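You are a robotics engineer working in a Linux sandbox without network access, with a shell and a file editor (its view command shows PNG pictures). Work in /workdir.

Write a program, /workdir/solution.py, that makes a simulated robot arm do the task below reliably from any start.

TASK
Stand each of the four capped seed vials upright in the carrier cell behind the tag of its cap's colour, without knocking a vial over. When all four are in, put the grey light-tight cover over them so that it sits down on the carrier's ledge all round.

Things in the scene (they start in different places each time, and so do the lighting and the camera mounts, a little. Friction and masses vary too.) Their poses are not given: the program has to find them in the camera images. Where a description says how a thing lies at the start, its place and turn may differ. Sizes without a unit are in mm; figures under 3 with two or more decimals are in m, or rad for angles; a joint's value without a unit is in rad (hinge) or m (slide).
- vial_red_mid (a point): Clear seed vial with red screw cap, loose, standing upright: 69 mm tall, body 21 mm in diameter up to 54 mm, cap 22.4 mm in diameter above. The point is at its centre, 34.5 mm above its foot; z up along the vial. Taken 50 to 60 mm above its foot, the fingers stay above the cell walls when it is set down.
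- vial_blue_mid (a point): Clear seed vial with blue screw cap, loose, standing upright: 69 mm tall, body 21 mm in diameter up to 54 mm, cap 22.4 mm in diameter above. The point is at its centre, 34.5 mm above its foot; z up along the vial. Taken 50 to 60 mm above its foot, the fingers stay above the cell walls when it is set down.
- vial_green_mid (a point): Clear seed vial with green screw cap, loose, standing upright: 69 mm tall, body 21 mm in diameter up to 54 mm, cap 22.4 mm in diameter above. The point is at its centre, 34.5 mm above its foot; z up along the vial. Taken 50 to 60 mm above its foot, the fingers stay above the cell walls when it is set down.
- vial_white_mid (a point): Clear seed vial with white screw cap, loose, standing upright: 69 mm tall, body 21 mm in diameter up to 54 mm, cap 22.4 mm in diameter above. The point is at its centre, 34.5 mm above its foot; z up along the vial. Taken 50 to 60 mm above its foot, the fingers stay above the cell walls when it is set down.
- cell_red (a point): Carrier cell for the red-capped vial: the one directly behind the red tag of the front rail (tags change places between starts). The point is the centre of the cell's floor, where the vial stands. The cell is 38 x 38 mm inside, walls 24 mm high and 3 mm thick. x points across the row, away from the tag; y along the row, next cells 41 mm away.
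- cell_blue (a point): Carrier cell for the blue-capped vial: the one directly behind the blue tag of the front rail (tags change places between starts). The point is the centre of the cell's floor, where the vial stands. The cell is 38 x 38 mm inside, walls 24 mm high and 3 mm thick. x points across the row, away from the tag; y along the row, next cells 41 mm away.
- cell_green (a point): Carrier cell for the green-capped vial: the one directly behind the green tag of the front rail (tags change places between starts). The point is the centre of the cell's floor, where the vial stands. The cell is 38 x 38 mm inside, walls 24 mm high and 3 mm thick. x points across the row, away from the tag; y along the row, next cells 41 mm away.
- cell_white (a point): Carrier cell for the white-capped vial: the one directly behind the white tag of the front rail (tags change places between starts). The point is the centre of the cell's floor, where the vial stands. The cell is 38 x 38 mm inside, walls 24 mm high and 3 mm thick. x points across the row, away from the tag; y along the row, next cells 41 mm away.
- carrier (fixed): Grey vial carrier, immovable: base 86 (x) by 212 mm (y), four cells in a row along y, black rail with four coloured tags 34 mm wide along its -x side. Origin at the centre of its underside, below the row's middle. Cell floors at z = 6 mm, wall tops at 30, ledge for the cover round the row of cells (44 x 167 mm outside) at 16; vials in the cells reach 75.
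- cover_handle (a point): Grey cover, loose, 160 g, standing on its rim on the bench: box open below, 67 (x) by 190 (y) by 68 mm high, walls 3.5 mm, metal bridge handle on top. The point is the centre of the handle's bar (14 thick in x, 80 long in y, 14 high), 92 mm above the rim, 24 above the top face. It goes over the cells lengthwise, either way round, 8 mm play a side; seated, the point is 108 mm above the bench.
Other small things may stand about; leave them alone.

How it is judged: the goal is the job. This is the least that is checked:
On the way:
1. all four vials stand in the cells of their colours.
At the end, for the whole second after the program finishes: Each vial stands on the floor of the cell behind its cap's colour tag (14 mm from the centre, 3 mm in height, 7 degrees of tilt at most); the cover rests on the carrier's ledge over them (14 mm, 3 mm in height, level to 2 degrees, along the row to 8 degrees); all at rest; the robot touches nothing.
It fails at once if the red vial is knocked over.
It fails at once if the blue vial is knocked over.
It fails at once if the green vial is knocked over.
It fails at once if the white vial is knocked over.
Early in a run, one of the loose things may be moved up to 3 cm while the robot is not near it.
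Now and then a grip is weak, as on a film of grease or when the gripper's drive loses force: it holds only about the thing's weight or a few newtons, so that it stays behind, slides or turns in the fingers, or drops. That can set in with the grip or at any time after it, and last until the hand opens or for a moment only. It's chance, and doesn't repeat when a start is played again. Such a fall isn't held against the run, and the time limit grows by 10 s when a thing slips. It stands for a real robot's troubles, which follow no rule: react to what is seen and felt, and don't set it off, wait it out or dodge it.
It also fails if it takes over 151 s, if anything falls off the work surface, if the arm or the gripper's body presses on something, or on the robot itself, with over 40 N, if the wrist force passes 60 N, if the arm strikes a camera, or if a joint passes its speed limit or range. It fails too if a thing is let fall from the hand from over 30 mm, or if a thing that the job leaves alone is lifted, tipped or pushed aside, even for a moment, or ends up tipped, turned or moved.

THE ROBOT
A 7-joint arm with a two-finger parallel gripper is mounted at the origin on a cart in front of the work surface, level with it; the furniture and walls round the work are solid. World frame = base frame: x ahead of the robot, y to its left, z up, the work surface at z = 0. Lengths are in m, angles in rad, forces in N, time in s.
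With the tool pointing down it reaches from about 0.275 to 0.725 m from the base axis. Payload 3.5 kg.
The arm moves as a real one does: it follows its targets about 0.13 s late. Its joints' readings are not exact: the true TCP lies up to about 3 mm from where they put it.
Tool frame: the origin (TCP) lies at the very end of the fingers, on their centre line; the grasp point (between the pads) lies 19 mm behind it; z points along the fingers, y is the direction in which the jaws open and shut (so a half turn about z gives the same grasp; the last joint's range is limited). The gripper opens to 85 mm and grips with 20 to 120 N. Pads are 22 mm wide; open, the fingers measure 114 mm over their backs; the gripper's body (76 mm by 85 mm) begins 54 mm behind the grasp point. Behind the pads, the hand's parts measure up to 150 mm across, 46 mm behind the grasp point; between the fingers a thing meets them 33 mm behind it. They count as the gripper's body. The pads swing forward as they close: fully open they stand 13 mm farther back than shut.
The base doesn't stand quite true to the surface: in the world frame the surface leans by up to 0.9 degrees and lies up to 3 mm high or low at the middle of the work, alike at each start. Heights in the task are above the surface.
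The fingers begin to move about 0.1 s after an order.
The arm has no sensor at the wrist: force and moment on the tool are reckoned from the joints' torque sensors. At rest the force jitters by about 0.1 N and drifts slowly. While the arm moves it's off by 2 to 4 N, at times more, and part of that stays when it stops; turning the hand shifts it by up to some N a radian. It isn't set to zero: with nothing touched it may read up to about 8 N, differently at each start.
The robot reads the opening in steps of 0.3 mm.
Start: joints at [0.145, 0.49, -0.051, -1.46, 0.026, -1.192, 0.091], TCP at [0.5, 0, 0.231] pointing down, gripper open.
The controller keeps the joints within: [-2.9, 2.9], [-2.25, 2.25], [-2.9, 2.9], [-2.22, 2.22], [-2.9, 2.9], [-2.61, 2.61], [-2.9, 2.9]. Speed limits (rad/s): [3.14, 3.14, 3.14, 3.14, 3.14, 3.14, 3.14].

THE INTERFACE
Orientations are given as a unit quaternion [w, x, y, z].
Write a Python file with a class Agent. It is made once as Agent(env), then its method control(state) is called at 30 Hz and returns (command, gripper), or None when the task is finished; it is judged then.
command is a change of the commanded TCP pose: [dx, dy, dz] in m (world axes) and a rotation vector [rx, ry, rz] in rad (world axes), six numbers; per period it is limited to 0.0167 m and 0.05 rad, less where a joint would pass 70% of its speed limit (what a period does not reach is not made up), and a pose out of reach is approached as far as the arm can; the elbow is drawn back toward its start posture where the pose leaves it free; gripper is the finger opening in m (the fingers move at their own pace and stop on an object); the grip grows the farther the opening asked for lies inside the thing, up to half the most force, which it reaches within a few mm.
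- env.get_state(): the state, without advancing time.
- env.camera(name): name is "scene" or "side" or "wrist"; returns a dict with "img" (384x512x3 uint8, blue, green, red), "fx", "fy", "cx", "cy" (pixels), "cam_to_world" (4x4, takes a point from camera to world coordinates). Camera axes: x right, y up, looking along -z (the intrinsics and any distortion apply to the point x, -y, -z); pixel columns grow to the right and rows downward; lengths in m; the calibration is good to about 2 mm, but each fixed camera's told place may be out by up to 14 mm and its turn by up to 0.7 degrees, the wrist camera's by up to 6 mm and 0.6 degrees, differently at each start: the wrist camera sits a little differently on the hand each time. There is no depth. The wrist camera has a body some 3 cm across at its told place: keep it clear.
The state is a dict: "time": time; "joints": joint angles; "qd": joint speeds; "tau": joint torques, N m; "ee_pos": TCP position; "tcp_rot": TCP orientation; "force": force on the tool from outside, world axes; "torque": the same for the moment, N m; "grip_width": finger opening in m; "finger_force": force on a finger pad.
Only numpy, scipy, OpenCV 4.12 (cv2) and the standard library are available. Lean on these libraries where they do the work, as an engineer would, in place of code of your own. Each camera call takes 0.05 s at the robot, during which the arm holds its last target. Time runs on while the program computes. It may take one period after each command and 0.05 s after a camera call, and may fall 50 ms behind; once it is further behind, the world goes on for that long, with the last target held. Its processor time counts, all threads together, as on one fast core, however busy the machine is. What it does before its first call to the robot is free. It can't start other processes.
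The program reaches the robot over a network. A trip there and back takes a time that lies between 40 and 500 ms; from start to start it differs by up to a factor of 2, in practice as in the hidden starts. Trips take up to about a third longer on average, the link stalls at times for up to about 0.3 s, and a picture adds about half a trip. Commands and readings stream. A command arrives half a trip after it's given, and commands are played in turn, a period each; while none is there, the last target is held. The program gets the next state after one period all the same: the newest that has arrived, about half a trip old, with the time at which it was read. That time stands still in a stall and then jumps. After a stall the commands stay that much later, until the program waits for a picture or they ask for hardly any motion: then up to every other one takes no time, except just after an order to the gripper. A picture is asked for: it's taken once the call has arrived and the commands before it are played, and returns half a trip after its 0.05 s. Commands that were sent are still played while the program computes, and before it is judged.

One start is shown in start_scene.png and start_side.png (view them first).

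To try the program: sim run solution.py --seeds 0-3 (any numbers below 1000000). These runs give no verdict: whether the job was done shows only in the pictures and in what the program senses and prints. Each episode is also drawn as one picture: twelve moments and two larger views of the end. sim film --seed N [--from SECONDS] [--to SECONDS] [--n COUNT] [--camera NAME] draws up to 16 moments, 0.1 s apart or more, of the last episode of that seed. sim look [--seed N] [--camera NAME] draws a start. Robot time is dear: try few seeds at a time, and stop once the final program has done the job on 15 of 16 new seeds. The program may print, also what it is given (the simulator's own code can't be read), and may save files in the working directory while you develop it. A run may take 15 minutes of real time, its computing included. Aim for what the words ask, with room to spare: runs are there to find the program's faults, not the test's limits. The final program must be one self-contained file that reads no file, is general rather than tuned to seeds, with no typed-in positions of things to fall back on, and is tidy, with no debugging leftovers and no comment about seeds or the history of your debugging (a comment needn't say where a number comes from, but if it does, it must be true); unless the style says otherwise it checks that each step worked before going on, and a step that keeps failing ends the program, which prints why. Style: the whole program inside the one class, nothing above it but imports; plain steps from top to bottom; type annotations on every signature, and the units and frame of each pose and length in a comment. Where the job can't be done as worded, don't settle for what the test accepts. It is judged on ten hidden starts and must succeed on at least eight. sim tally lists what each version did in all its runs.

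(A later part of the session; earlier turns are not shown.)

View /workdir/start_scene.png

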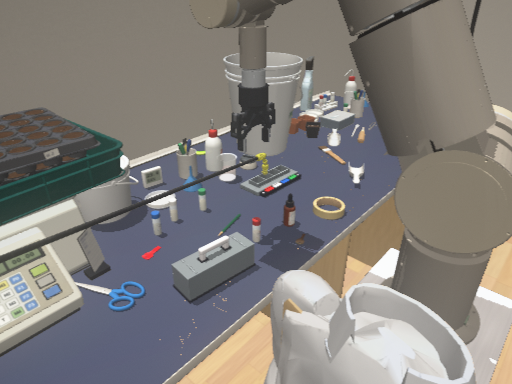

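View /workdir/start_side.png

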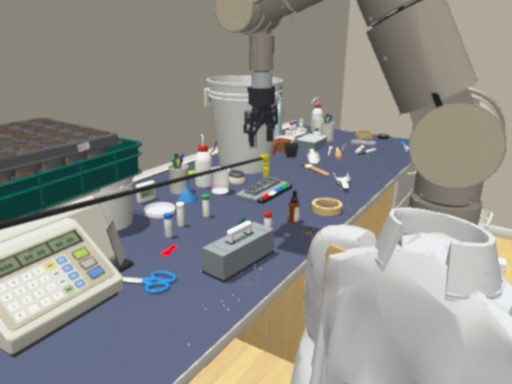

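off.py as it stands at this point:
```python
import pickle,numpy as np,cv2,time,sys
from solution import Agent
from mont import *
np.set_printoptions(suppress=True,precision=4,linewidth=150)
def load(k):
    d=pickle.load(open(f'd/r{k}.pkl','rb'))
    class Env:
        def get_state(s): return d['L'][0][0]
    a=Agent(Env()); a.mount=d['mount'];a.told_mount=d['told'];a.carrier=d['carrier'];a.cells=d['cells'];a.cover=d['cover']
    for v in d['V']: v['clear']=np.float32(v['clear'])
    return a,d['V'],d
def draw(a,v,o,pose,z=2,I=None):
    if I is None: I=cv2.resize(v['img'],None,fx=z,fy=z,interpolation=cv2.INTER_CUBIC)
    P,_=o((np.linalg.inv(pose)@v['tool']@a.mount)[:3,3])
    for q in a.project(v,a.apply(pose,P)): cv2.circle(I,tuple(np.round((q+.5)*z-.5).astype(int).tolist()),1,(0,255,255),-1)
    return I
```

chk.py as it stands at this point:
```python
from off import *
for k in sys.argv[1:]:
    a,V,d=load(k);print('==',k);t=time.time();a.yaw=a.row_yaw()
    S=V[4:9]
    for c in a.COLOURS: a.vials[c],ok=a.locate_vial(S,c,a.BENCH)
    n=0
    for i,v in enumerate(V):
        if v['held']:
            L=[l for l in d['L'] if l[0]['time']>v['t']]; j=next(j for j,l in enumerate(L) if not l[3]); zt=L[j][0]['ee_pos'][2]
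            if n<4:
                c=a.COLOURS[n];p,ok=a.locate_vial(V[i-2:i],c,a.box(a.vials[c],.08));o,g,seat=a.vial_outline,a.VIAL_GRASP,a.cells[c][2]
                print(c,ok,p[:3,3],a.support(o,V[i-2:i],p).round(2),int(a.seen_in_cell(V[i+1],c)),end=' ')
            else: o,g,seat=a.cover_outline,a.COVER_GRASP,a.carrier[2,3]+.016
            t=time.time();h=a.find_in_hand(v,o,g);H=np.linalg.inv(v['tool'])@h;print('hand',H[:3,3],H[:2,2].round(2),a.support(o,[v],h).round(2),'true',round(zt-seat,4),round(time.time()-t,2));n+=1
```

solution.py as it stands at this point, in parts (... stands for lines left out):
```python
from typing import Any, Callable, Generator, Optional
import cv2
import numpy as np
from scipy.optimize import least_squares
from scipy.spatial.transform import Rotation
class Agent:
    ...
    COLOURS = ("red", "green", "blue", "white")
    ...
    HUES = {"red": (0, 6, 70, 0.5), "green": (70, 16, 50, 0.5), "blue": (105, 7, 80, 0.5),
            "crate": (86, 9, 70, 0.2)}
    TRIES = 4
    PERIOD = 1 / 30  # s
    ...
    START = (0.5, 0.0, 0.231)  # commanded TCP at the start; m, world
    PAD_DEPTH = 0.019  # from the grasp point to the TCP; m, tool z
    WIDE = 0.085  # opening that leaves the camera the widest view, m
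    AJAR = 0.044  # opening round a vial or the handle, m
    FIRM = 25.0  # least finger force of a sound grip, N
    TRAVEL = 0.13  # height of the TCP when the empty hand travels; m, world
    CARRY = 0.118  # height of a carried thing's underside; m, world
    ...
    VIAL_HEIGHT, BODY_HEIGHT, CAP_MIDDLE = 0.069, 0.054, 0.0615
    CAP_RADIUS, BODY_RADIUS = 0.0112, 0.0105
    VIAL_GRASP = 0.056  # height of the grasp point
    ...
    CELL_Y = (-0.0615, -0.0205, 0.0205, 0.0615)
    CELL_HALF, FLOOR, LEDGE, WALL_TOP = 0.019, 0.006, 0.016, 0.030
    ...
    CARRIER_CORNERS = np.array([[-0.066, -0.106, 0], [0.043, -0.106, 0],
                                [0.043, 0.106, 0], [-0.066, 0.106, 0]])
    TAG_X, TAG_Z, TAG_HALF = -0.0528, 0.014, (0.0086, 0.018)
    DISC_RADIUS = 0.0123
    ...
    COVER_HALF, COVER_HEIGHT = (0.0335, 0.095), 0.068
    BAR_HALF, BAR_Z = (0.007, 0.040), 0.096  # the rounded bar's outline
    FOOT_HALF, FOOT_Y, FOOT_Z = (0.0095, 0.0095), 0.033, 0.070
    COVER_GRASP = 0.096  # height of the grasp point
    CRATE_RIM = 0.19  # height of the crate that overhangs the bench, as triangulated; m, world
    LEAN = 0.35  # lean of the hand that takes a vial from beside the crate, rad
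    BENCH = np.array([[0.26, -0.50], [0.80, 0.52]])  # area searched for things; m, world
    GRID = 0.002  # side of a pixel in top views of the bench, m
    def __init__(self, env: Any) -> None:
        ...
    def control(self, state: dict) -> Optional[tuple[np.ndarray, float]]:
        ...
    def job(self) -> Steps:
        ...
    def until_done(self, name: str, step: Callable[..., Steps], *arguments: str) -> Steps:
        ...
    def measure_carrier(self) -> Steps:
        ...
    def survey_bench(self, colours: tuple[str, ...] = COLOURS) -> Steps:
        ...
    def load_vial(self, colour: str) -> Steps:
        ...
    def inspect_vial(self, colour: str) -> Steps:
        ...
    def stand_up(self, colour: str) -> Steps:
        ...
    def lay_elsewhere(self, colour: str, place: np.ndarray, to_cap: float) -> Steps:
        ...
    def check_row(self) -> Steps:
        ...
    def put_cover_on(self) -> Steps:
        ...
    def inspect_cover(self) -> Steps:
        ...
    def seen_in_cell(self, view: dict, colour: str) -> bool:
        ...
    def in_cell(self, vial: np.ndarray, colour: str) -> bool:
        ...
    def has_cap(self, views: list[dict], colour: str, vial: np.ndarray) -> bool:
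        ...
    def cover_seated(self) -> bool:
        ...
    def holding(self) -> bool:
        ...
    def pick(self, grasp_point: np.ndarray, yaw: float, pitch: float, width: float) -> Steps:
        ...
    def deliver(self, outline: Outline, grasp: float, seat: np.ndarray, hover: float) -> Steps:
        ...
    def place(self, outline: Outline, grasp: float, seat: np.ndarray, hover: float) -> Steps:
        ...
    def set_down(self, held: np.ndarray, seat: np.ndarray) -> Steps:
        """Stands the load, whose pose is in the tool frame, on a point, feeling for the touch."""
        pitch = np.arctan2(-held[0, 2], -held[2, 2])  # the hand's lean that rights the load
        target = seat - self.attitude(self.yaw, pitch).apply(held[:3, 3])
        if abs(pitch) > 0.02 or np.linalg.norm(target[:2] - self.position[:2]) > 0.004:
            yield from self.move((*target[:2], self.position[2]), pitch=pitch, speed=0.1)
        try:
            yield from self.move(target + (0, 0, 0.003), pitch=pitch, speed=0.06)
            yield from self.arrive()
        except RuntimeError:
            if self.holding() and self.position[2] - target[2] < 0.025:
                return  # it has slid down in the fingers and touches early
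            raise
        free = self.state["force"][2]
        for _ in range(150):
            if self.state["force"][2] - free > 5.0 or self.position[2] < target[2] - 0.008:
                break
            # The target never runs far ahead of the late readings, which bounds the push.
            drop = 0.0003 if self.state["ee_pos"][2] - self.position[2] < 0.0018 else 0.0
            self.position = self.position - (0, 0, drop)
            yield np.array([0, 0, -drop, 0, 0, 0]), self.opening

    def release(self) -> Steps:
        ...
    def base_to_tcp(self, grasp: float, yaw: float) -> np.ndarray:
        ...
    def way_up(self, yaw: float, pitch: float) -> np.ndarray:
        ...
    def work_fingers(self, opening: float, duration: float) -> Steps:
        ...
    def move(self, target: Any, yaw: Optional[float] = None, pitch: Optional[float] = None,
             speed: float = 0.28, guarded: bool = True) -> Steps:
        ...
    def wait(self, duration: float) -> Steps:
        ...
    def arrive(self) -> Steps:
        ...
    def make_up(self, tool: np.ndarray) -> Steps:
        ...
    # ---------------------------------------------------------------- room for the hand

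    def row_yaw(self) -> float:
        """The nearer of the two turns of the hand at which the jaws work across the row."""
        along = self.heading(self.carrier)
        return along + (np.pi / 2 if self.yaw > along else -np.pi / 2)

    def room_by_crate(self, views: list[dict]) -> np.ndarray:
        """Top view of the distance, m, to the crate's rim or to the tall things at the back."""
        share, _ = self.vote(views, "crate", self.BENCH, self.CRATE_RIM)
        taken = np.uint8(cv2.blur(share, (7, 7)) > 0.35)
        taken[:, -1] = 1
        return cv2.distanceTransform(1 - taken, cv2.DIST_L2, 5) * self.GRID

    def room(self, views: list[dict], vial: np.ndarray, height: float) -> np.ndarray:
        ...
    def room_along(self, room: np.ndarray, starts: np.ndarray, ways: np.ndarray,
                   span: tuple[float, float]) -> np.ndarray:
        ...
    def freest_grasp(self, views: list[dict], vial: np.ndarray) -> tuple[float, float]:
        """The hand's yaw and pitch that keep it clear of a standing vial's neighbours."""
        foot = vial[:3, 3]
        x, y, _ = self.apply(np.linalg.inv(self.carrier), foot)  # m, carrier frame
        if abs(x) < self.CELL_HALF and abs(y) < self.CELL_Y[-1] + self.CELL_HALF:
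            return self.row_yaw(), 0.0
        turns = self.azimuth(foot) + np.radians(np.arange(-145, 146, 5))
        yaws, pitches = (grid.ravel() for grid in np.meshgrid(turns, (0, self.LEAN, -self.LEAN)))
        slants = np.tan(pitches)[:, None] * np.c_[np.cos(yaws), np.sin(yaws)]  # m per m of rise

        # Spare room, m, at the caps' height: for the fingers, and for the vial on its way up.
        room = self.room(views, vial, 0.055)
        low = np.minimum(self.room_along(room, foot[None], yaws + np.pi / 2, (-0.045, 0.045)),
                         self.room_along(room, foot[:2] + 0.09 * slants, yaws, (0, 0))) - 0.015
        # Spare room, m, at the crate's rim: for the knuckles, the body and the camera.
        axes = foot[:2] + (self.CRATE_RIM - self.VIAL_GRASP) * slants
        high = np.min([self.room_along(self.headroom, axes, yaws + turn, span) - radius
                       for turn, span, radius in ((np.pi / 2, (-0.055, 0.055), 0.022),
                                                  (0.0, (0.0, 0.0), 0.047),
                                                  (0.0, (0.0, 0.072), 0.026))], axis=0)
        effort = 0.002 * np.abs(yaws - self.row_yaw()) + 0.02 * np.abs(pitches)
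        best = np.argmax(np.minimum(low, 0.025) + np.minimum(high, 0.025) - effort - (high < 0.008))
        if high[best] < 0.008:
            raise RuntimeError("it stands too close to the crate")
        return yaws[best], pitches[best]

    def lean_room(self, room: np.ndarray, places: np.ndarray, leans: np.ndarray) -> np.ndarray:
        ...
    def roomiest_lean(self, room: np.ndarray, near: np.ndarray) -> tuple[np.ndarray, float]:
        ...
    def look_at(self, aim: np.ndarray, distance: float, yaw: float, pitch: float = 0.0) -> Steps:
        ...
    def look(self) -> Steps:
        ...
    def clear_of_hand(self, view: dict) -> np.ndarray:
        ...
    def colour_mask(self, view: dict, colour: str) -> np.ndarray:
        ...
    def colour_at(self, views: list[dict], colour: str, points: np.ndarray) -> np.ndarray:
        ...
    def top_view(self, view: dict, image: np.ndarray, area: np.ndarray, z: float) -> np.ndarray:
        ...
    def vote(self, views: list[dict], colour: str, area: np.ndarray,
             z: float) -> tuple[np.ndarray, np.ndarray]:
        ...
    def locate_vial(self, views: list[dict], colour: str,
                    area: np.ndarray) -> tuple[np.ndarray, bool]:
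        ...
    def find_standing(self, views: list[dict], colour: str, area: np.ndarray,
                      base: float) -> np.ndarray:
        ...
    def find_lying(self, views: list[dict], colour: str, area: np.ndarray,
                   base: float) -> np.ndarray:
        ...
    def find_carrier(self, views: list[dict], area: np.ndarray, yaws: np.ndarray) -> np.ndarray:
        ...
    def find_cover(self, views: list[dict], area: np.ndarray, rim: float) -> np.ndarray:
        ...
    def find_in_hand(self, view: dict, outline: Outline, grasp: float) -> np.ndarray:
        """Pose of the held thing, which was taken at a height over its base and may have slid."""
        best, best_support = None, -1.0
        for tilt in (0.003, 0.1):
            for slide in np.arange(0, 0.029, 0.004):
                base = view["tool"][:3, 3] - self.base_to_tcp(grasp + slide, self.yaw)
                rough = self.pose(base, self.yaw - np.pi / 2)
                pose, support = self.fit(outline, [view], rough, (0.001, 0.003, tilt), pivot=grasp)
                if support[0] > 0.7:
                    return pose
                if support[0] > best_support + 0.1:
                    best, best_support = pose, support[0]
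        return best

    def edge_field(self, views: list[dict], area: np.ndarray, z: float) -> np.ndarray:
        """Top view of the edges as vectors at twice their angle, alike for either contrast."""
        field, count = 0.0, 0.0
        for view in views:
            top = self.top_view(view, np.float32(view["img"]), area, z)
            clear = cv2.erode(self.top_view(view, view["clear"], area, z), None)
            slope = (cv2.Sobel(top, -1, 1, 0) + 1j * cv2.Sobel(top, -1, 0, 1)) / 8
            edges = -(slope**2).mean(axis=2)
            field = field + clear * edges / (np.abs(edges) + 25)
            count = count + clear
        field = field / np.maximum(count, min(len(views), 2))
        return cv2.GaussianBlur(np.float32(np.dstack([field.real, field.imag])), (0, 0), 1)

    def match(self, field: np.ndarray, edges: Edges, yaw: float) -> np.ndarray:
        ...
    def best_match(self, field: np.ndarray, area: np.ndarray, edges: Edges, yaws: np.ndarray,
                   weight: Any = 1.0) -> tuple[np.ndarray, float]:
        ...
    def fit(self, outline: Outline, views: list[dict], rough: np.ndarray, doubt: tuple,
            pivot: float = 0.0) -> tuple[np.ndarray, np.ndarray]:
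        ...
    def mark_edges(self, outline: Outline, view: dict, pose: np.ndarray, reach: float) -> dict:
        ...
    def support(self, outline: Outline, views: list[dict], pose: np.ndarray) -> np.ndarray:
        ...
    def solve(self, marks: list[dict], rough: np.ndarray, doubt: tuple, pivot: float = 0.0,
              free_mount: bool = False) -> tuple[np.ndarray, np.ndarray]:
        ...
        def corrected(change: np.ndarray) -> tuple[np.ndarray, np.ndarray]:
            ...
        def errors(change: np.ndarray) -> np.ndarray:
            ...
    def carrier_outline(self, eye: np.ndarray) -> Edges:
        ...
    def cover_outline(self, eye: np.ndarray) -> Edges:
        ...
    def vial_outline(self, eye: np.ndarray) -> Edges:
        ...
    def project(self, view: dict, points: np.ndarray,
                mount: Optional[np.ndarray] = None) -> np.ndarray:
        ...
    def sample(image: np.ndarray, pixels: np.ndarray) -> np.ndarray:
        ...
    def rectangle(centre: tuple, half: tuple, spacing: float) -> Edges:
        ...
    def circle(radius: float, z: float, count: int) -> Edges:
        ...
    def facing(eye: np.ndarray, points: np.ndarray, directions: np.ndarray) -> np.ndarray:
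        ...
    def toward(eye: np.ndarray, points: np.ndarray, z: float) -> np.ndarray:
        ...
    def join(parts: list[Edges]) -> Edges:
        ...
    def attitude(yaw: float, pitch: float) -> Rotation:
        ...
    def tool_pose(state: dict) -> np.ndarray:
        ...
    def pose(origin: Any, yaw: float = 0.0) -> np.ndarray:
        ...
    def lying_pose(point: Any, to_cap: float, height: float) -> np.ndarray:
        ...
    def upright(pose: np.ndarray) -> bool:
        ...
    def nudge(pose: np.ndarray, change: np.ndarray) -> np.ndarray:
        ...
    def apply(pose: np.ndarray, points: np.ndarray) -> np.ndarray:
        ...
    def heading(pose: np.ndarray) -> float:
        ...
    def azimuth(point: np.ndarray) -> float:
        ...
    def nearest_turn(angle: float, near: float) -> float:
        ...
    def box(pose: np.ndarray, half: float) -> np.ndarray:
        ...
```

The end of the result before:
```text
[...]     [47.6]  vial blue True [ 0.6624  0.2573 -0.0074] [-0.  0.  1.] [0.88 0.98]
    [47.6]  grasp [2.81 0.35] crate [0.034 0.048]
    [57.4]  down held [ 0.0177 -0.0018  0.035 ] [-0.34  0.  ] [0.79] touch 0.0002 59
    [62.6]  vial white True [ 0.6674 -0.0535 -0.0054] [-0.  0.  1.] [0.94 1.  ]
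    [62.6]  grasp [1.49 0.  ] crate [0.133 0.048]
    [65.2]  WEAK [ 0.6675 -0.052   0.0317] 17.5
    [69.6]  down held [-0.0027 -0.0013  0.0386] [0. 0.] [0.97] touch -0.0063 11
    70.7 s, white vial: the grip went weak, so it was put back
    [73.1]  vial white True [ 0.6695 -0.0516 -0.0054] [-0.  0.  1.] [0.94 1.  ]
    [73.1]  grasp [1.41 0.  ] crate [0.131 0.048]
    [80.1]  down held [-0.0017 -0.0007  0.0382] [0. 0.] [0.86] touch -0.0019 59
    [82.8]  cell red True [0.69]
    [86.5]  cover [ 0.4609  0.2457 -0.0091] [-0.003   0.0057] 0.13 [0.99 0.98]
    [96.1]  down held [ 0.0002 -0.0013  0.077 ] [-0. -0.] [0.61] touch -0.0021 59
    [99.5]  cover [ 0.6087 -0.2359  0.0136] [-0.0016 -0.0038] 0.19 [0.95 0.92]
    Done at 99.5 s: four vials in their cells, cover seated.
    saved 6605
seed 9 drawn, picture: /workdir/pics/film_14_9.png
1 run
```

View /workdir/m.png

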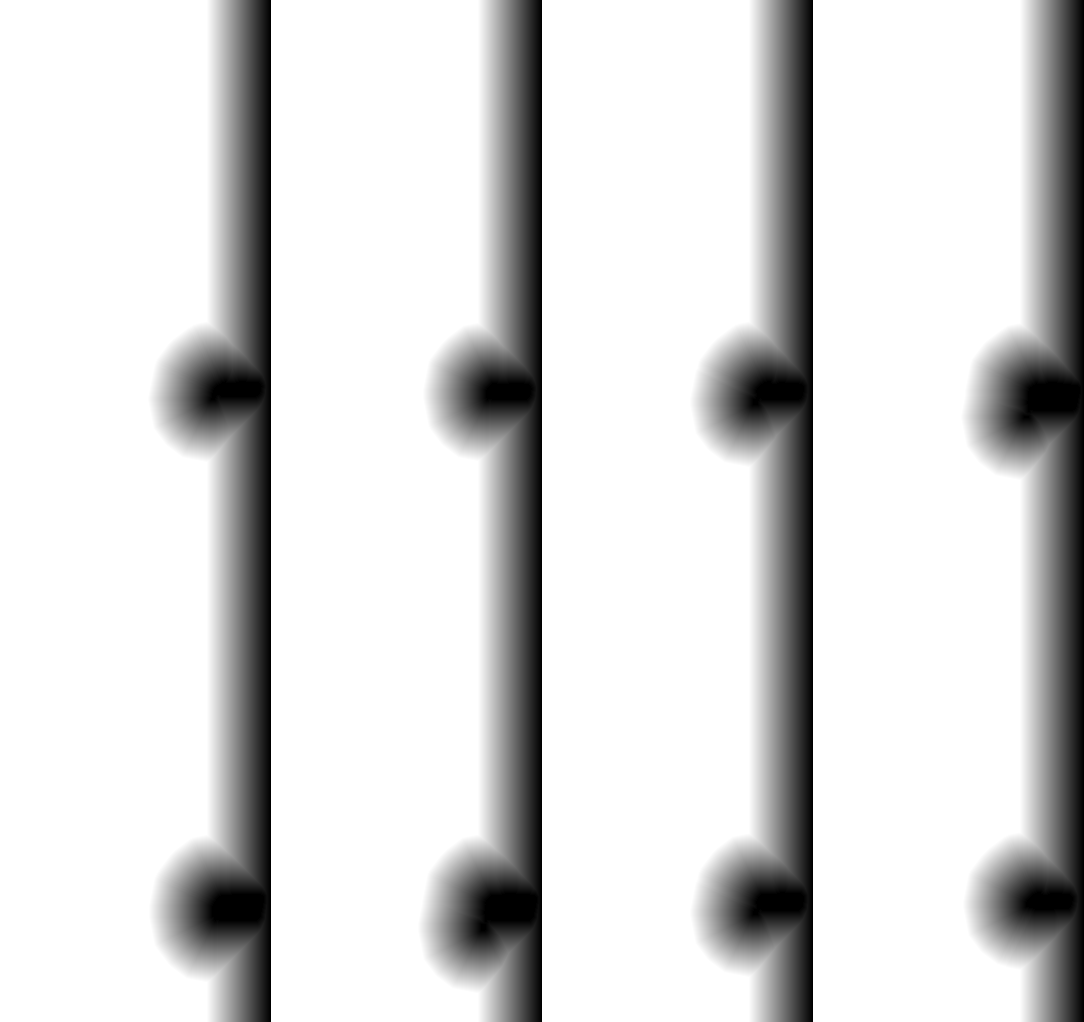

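```bash
cd /workdir; python3 - <<'E'
from off import *
a,V,d=load(6605);im=[]
q=np.array([l[0]['qd'] for l in d['L']]);j=abs(q).max(1).argmax();print(abs(q).max(0),d['L'][j][0]['time'],d['L'][j][1],d['L'][j][0]['joints'])
J=np.array([l[0]['joints'] for l in d['L']]);print(J.min(0),J.max(0))
from scipy.spatial.transform import Rotation as R
H=[v for v in V if v['held']]
for n,v in enumerate(H):
    a.yaw,a.pitch,_=R.from_matrix(v['tool'][:3,:3]).as_euler('ZYX')
    o,g=(a.vial_outline,a.VIAL_GRASP) if n<5 else (a.cover_outline,a.COVER_GRASP)
    r=a.pose(v['tool'][:3,3]-a.base_to_tcp(g,a.yaw),a.yaw-np.pi/2)
    for db in ((.001,.003,.003),(.002,.002,.003),(.002,.002,.01)):
        p,s=a.fit(o,[v],r,db,pivot=g);print(n,db,p[:3,3]-r[:3,3],s)
    p=a.find_in_hand(v,o,g);I=draw(a,v,o,p,2);im.append(I[60:700,330:790])
mont(im,3)
E
```

View /workdir/m.png

```text
[1.0812 0.744  2.0152 1.5972 1.9258 1.3885 1.7348] 26.125 [ 0.6161 -0.289   0.1539] [-0.6997  1.1211  0.9563 -0.4087 -0.5296 -1.9229 -1.9868]
[-0.7865  0.2246 -0.2816 -1.7944 -0.6859 -1.9665 -2.195 ] [ 0.6724  1.2265  1.1579 -0.4013  0.2212 -0.5109  1.0472]
0 (0.001, 0.003, 0.003) [-0.0008 -0.0011 -0.0021] [0.5882]
0 (0.002, 0.002, 0.003) [-0.0009 -0.0009 -0.0013] [0.5882]
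0 (0.002, 0.002, 0.01) [-0.0008 -0.0011 -0.0009] [0.5625]
1 (0.001, 0.003, 0.003) [-0.0005 -0.0014 -0.0005] [0.5517]
1 (0.002, 0.002, 0.003) [-0.0002 -0.0039 -0.0037] [0.9333]
1 (0.002, 0.002, 0.01) [-0.0003 -0.0037 -0.0024] [0.9333]
2 (0.001, 0.003, 0.003) [-0.0014 -0.0021 -0.0007] [0.7647]
2 (0.002, 0.002, 0.003) [-0.0013 -0.0029 -0.0013] [0.7941]
2 (0.002, 0.002, 0.01) [-0.0013 -0.0028 -0.001 ] [0.7941]
3 (0.001, 0.003, 0.003) [-0.0014 -0.0026 -0.0017] [1.]
3 (0.002, 0.002, 0.003) [-0.0015 -0.003  -0.0022] [1.]
3 (0.002, 0.002, 0.01) [-0.0015 -0.0026 -0.0012] [1.]
4 (0.001, 0.003, 0.003) [-0.0005 -0.0019 -0.0013] [0.8966]
4 (0.002, 0.002, 0.003) [-0.0005 -0.0024 -0.0021] [0.8929]
4 (0.002, 0.002, 0.01) [-0.0006 -0.0023 -0.0013] [0.8571]
5 (0.001, 0.003, 0.003) [-0.0014  0.     -0.    ] [0.6056]
5 (0.002, 0.002, 0.003) [-0.0014  0.      0.0001] [0.6056]
5 (0.002, 0.002, 0.01) [-0.0009  0.0002 -0.    ] [0.6197]
```

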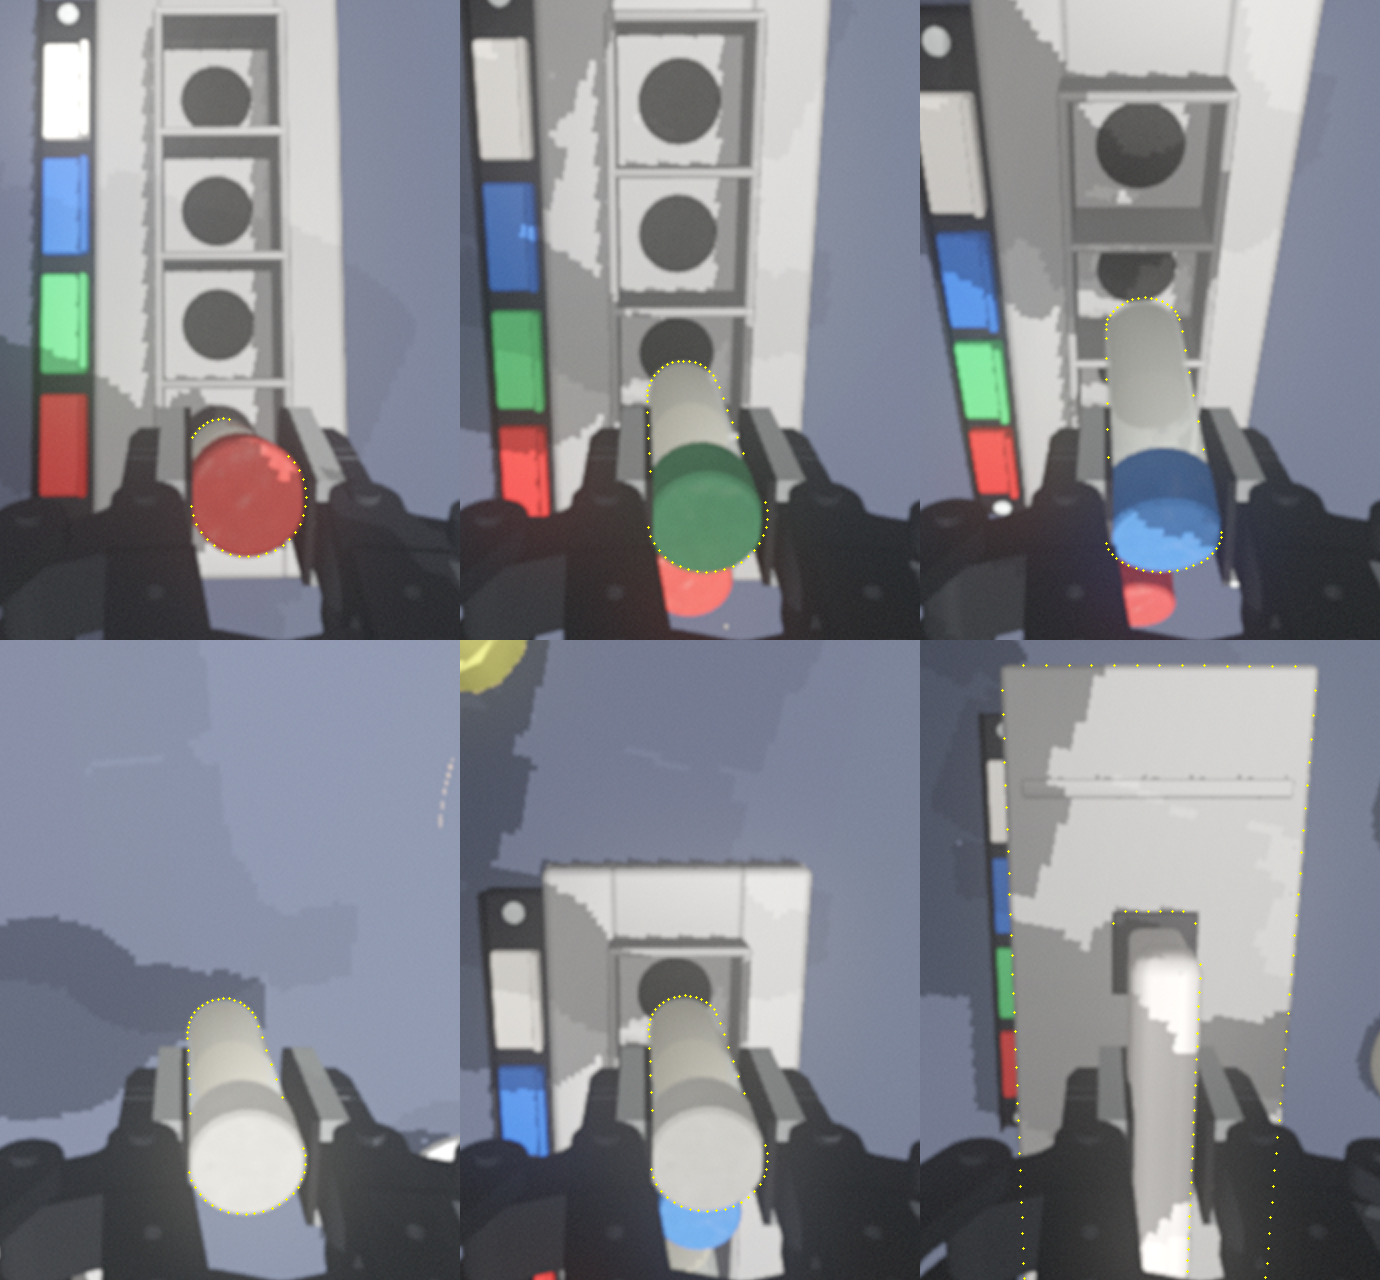

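```bash
cd /workdir; python3 - <<'E'
s=open('solution.py').read()
def rep(a,b):
    global s
    assert s.count(a)==1,a
    s=s.replace(a,b)
def cut(a,b,new):
    global s
    i=s.index(a);j=s.index(b,i);s=s[:i]+new+s[j:]
rep("""        taken[:, -1] = 1
""","""        # The crate goes on out of sight, to the left and to the back.
        taken = np.maximum.accumulate(np.maximum.accumulate(taken, axis=0), axis=1)
        taken[:, -1] = 1
""")
cut('        """The nearer of the two','    def room_by_crate','''        """A turn of the hand at which the jaws work across the row of cells.

        Of the two it is the nearer one, or the one at which a leaning hand keeps within reach.
        """
        along = self.heading(self.carrier)
        side = self.pitch if abs(self.pitch) > self.LEAN / 2 else self.yaw - along
        return along + np.copysign(np.pi / 2, side)

''')
rep("""        turns = self.azimuth(foot) + np.radians(np.arange(-145, 146, 5))
        yaws, pitches = (grid.ravel() for grid in np.meshgrid(turns, (0, self.LEAN, -self.LEAN)))
""","""        # Upright, or leaning toward the robot; the turns are in degrees from the vial's azimuth.
        choices = ((0.0, -145, 145), (self.LEAN, 90, 145), (-self.LEAN, -90, 90))
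        yaws, pitches = np.array([(self.azimuth(foot) + np.radians(turn), pitch)
                                  for pitch, least, most in choices
                                  for turn in range(least, most + 1, 5)]).T
""")
rep("""+ 0.02 * np.abs(pitches)
        best = np.argmax(np.minimum(low, 0.025) + np.minimum(high, 0.025) - effort - (high < 0.008))
""","""+ 0.03 * np.abs(pitches)
        best = np.argmax(np.minimum(low, 0.025) + np.minimum(high, 0.02) - effort - (high < 0.008))
""")
cut("        best, best_support = None","    def edge_field",'''        best, best_support = None, -1.0
        for tilt in (0.0, 0.08, -0.08, 0.16, -0.16):  # about the jaw axis, rad
            for slide in np.arange(0, 0.029, 0.004):  # m
                grasp_point = view["tool"][:3, 3] - self.base_to_tcp(0.0, self.yaw)
                rough = self.nudge(self.pose(grasp_point, self.yaw - np.pi / 2),
                                   np.r_[0, 0, 0, tilt * view["tool"][:3, 1]])
                rough = rough @ self.pose((0, 0, -grasp - slide))
                doubt = (0.0012, 0.003, 0.03 if tilt else 0.003)
                pose, support = self.fit(outline, [view], rough, doubt, pivot=grasp)
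                if support[0] > best_support + 0.15:
                    best, best_support = pose, support[0]
                if best_support > 0.7:
                    return best
        return best

''')
rep("and may have slid.","and may have moved.")
rep("""        for _ in range(150):
            if self.state["force"][2] - free > 5.0 or self.position[2] < target[2] - 0.008:
                break
""","""        for _ in range(300):
            # In a weak grip the load gives way, and the touch is not felt.
            depth = 0.02 if self.state["finger_force"] > self.FIRM else 0.006
            if self.state["force"][2] - free > 5.0 or self.position[2] < target[2] - depth:
                break
""")
open('solution.py','w').write(s)
E
python3 chk.py 2171 5674 1421 | sed 's/.*hand//'
mk(){ cat solution.py tail.py > dbg.py; sed "s/NTH/$1/;s/DELAY/$2/" drop.py | cat dbg.py - > dtest.py; }; mk 4 1.0; sim run dtest.py --seeds 10;  mk 5 1.7; sim run dtest.py --seeds 11
```

```text
== 2171
 [-0.0018 -0.      0.04  ] [ 0. -0.] [0.83] true 0.0368 0.02
 [-0.0021  0.      0.0415] [ 0. -0.] [0.93] true 0.038 0.01
 [-0.0023  0.0003  0.0406] [ 0. -0.] [0.87] true 0.0377 0.01
 [-0.0017 -0.0001  0.0409] [ 0. -0.] [0.93] true 0.0374 0.01
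 [-0.0014 -0.0001  0.0777] [ 0. -0.] [0.8] true 0.0749 0.02
== 5674
 [-0.0008 -0.0002  0.0395] [ 0. -0.] [0.97] true 0.0354 0.01
 [-0.0018 -0.0001  0.0396] [ 0. -0.] [1.] true 0.0359 0.01
 [-0.0017  0.0006  0.0396] [ 0. -0.] [1.] true 0.0362 0.01
 [-0.0013 -0.0003  0.0403] [ 0. -0.] [1.] true 0.0367 0.01
 [-0.0021 -0.0007  0.0739] [ 0. -0.] [0.68] true 0.0743 0.76
== 1421
 [-0.0014 -0.0013  0.0389] [0. 0.] [0.97] true 0.036 0.01
 [-0.0021 -0.001   0.0389] [ 0. -0.] [0.93] true 0.0353 0.02
 [-0.0017 -0.001   0.0394] [ 0. -0.] [0.86] true 0.0363 0.02
 [-0.0018 -0.0012  0.04  ] [ 0. -0.] [0.97] true 0.0374 0.02
 [-0.0011 -0.0012  0.0774] [ 0. -0.] [0.73] true 0.0754 0.02
seed 10: ran (155.01 s, 5.44 s of it while the program computed)
  peaks (forces smoothed over 0.04 s; joint_speed as a share of its limit): {'wrist_N': 21.06, 'joint_speed': 0.43}
  printed:
    [8.8] carrier [ 0.5644 -0.1784 -0.004 ] -0.243 mount [0.0049 0.0021 0.0001] lag 0.27
    [20.4]  vial red True [ 0.4551  0.0455 -0.0064] [-0.    0.01  1.  ] [0.92 0.98]
    [20.4]  grasp [1.32 0.  ] crate [0.329 0.049]
    [23.4]  WEAK [0.4533 0.0453 0.0613] 13.7
    [28.3]  down held [-0.0024 -0.0005  0.0455] [ 0. -0.] [1.] touch -0.0041 59
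    [33.4]  vial green True [ 0.5913  0.1769 -0.0092] [0.   0.01 1.  ] [0.92 0.96]
    [33.4]  grasp [1.34 0.  ] crate [0.141 0.049]
    [42.1]  down held [-0.0017 -0.0005  0.0396] [ 0. -0.] [0.9] touch -0.0034 59
    [46.6]  vial blue True [ 0.714  -0.0797 -0.0065] [-0.  0.  1.] [0.98 1.  ]
    [46.6]  grasp [1.63 0.  ] crate [0.086 0.049]
    [54.3]  down held [-0.0016 -0.0008  0.0411] [0. 0.] [0.93] touch -0.0046 59
    [59.1]  vial white True [ 0.4429 -0.035  -0.0049] [-0.    0.01  1.  ] [0.98 1.  ]
    [59.1]  grasp [1.49 0.  ] crate [0.357 0.049]
    [62.8]  WEAK [ 0.4544 -0.0464  0.1564] 0.0
    63.1 s, white vial: it slipped out of the fingers
    [73.8]  vial white True [ 0.4372 -0.0993  0.0066] [ 0.72 -0.69 -0.  ] [1.   0.69 0.   1.   1.   1.   0.73]
    [78.3]  vial white True [ 0.4359 -0.0995  0.0061] [ 0.72 -0.69  0.01] [0.98 1.  ]
    83.7 s, white vial: the grip is weak
    [88.9]  vial white True [ 0.4361 -0.099   0.0059] [ 0.73 -0.68  0.01] [1. 1.]
    [100.6]  down held [0.    0.    0.005] [0. 0.] [1. 1.] touch 0.0002 59
    [104.3]  vial white True [ 0.4418 -0.0734  0.0064] [-0.01  1.   -0.  ] [1. 1.]
    [111.2]  WEAK [ 0.4414 -0.0233  0.0075] 10.3
    [122.0]  down held [0.0345 0.0001 0.0362] [-0.71 -0.  ] [1. 1.] touch 0.0049 61
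    [126.6]  vial white True [ 0.4406 -0.041  -0.005 ] [-0.    0.01  1.  ] [1. 1.]
    [126.6]  grasp [1.65 0.  ] crate [0.359 0.048]
    [134.0]  down held [-0.0019 -0.0007  0.0403] [ 0. -0.] [0.9] touch -0.0036 59
    [140.4]  cover [ 0.4171  0.2898 -0.0097] [-0.0036  0.0082] 0.11 [0.98 0.81]
    saved 11091
    [149.7]  down held [-0.001  -0.0007  0.0783] [-0. -0.] [0.83] touch -0.0031 60
    [153.2]  cover [ 0.5658 -0.1788  0.0113] [0.002  0.0115] -0.24 [0.98 0.97]
    Done at 153.2 s: four vials in their cells, cover seated.
    saved 11091
seed 10 drawn, picture: /workdir/pics/film_15_10.png
1 run
seed 11: ran (113.42 s, 3.74 s of it while the program computed)
  peaks (forces smoothed over 0.04 s; joint_speed as a share of its limit): {'wrist_N': 13.46, 'joint_speed': 0.53}
  printed:
    [8.9] carrier [ 0.5711 -0.2545 -0.0032] -0.335 mount [ 0.0046 -0.0026  0.0005] lag 0.27
    [21.0]  vial red True [ 0.6105  0.0376 -0.0067] [-0.  0.  1.] [0.96 0.94]
    [21.0]  grasp [1.63 0.  ] crate [0.189 0.048]
    [28.9]  down held [-0.0026 -0.0013  0.0403] [ 0. -0.] [0.97] touch -0.0034 59
    [33.8]  vial green True [ 0.7008  0.0414 -0.0071] [-0.  0.  1.] [0.9 1. ]
    [33.8]  grasp [ 0.06 -0.35] crate [0.099 0.048]
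    [44.4]  down held [-0.0207 -0.0015  0.0358] [0.34 0.  ] [0.71] touch -0.0033 59
    [52.4]  vial blue True [ 0.6162  0.0003 -0.0068] [0. 0. 1.] [0.96 0.92]
    [52.4]  grasp [1.22 0.  ] crate [0.184 0.048]
    [60.3]  down held [-0.0026 -0.0009  0.0394] [ 0. -0.] [0.97] touch -0.0032 59
    [65.4]  vial white True [ 0.4671 -0.0169 -0.0048] [0. 0. 1.] [1.   0.98]
    [65.4]  grasp [-0.04  0.  ] crate [0.333 0.048]
    [74.8]  down held [-0.0014 -0.0005  0.0396] [ 0. -0.] [0.94] touch -0.0023 59
    [81.0]  cover [ 0.4325  0.1468 -0.0083] [0.0019 0.0111] -0.29 [1.   0.91]
    [85.6]  WEAK [ 0.484  -0.0046  0.1958] 0.0
    86.0 s, cover: it slipped out of the fingers
    [100.4]  cover [ 0.4967 -0.062  -0.003 ] [-0.1036  0.0356] -0.26 [1.   0.91]
    [108.2]  down held [-0.0023  0.001   0.0771] [-0. -0.] [0.76] touch -0.0 58
    [111.8]  cover [ 0.5732 -0.2544  0.0128] [0.     0.0014] -0.33 [0.99 0.99]
    Done at 111.8 s: four vials in their cells, cover seated.
    saved 14025
seed 11 drawn, picture: /workdir/pics/film_16_11.png
1 run
```

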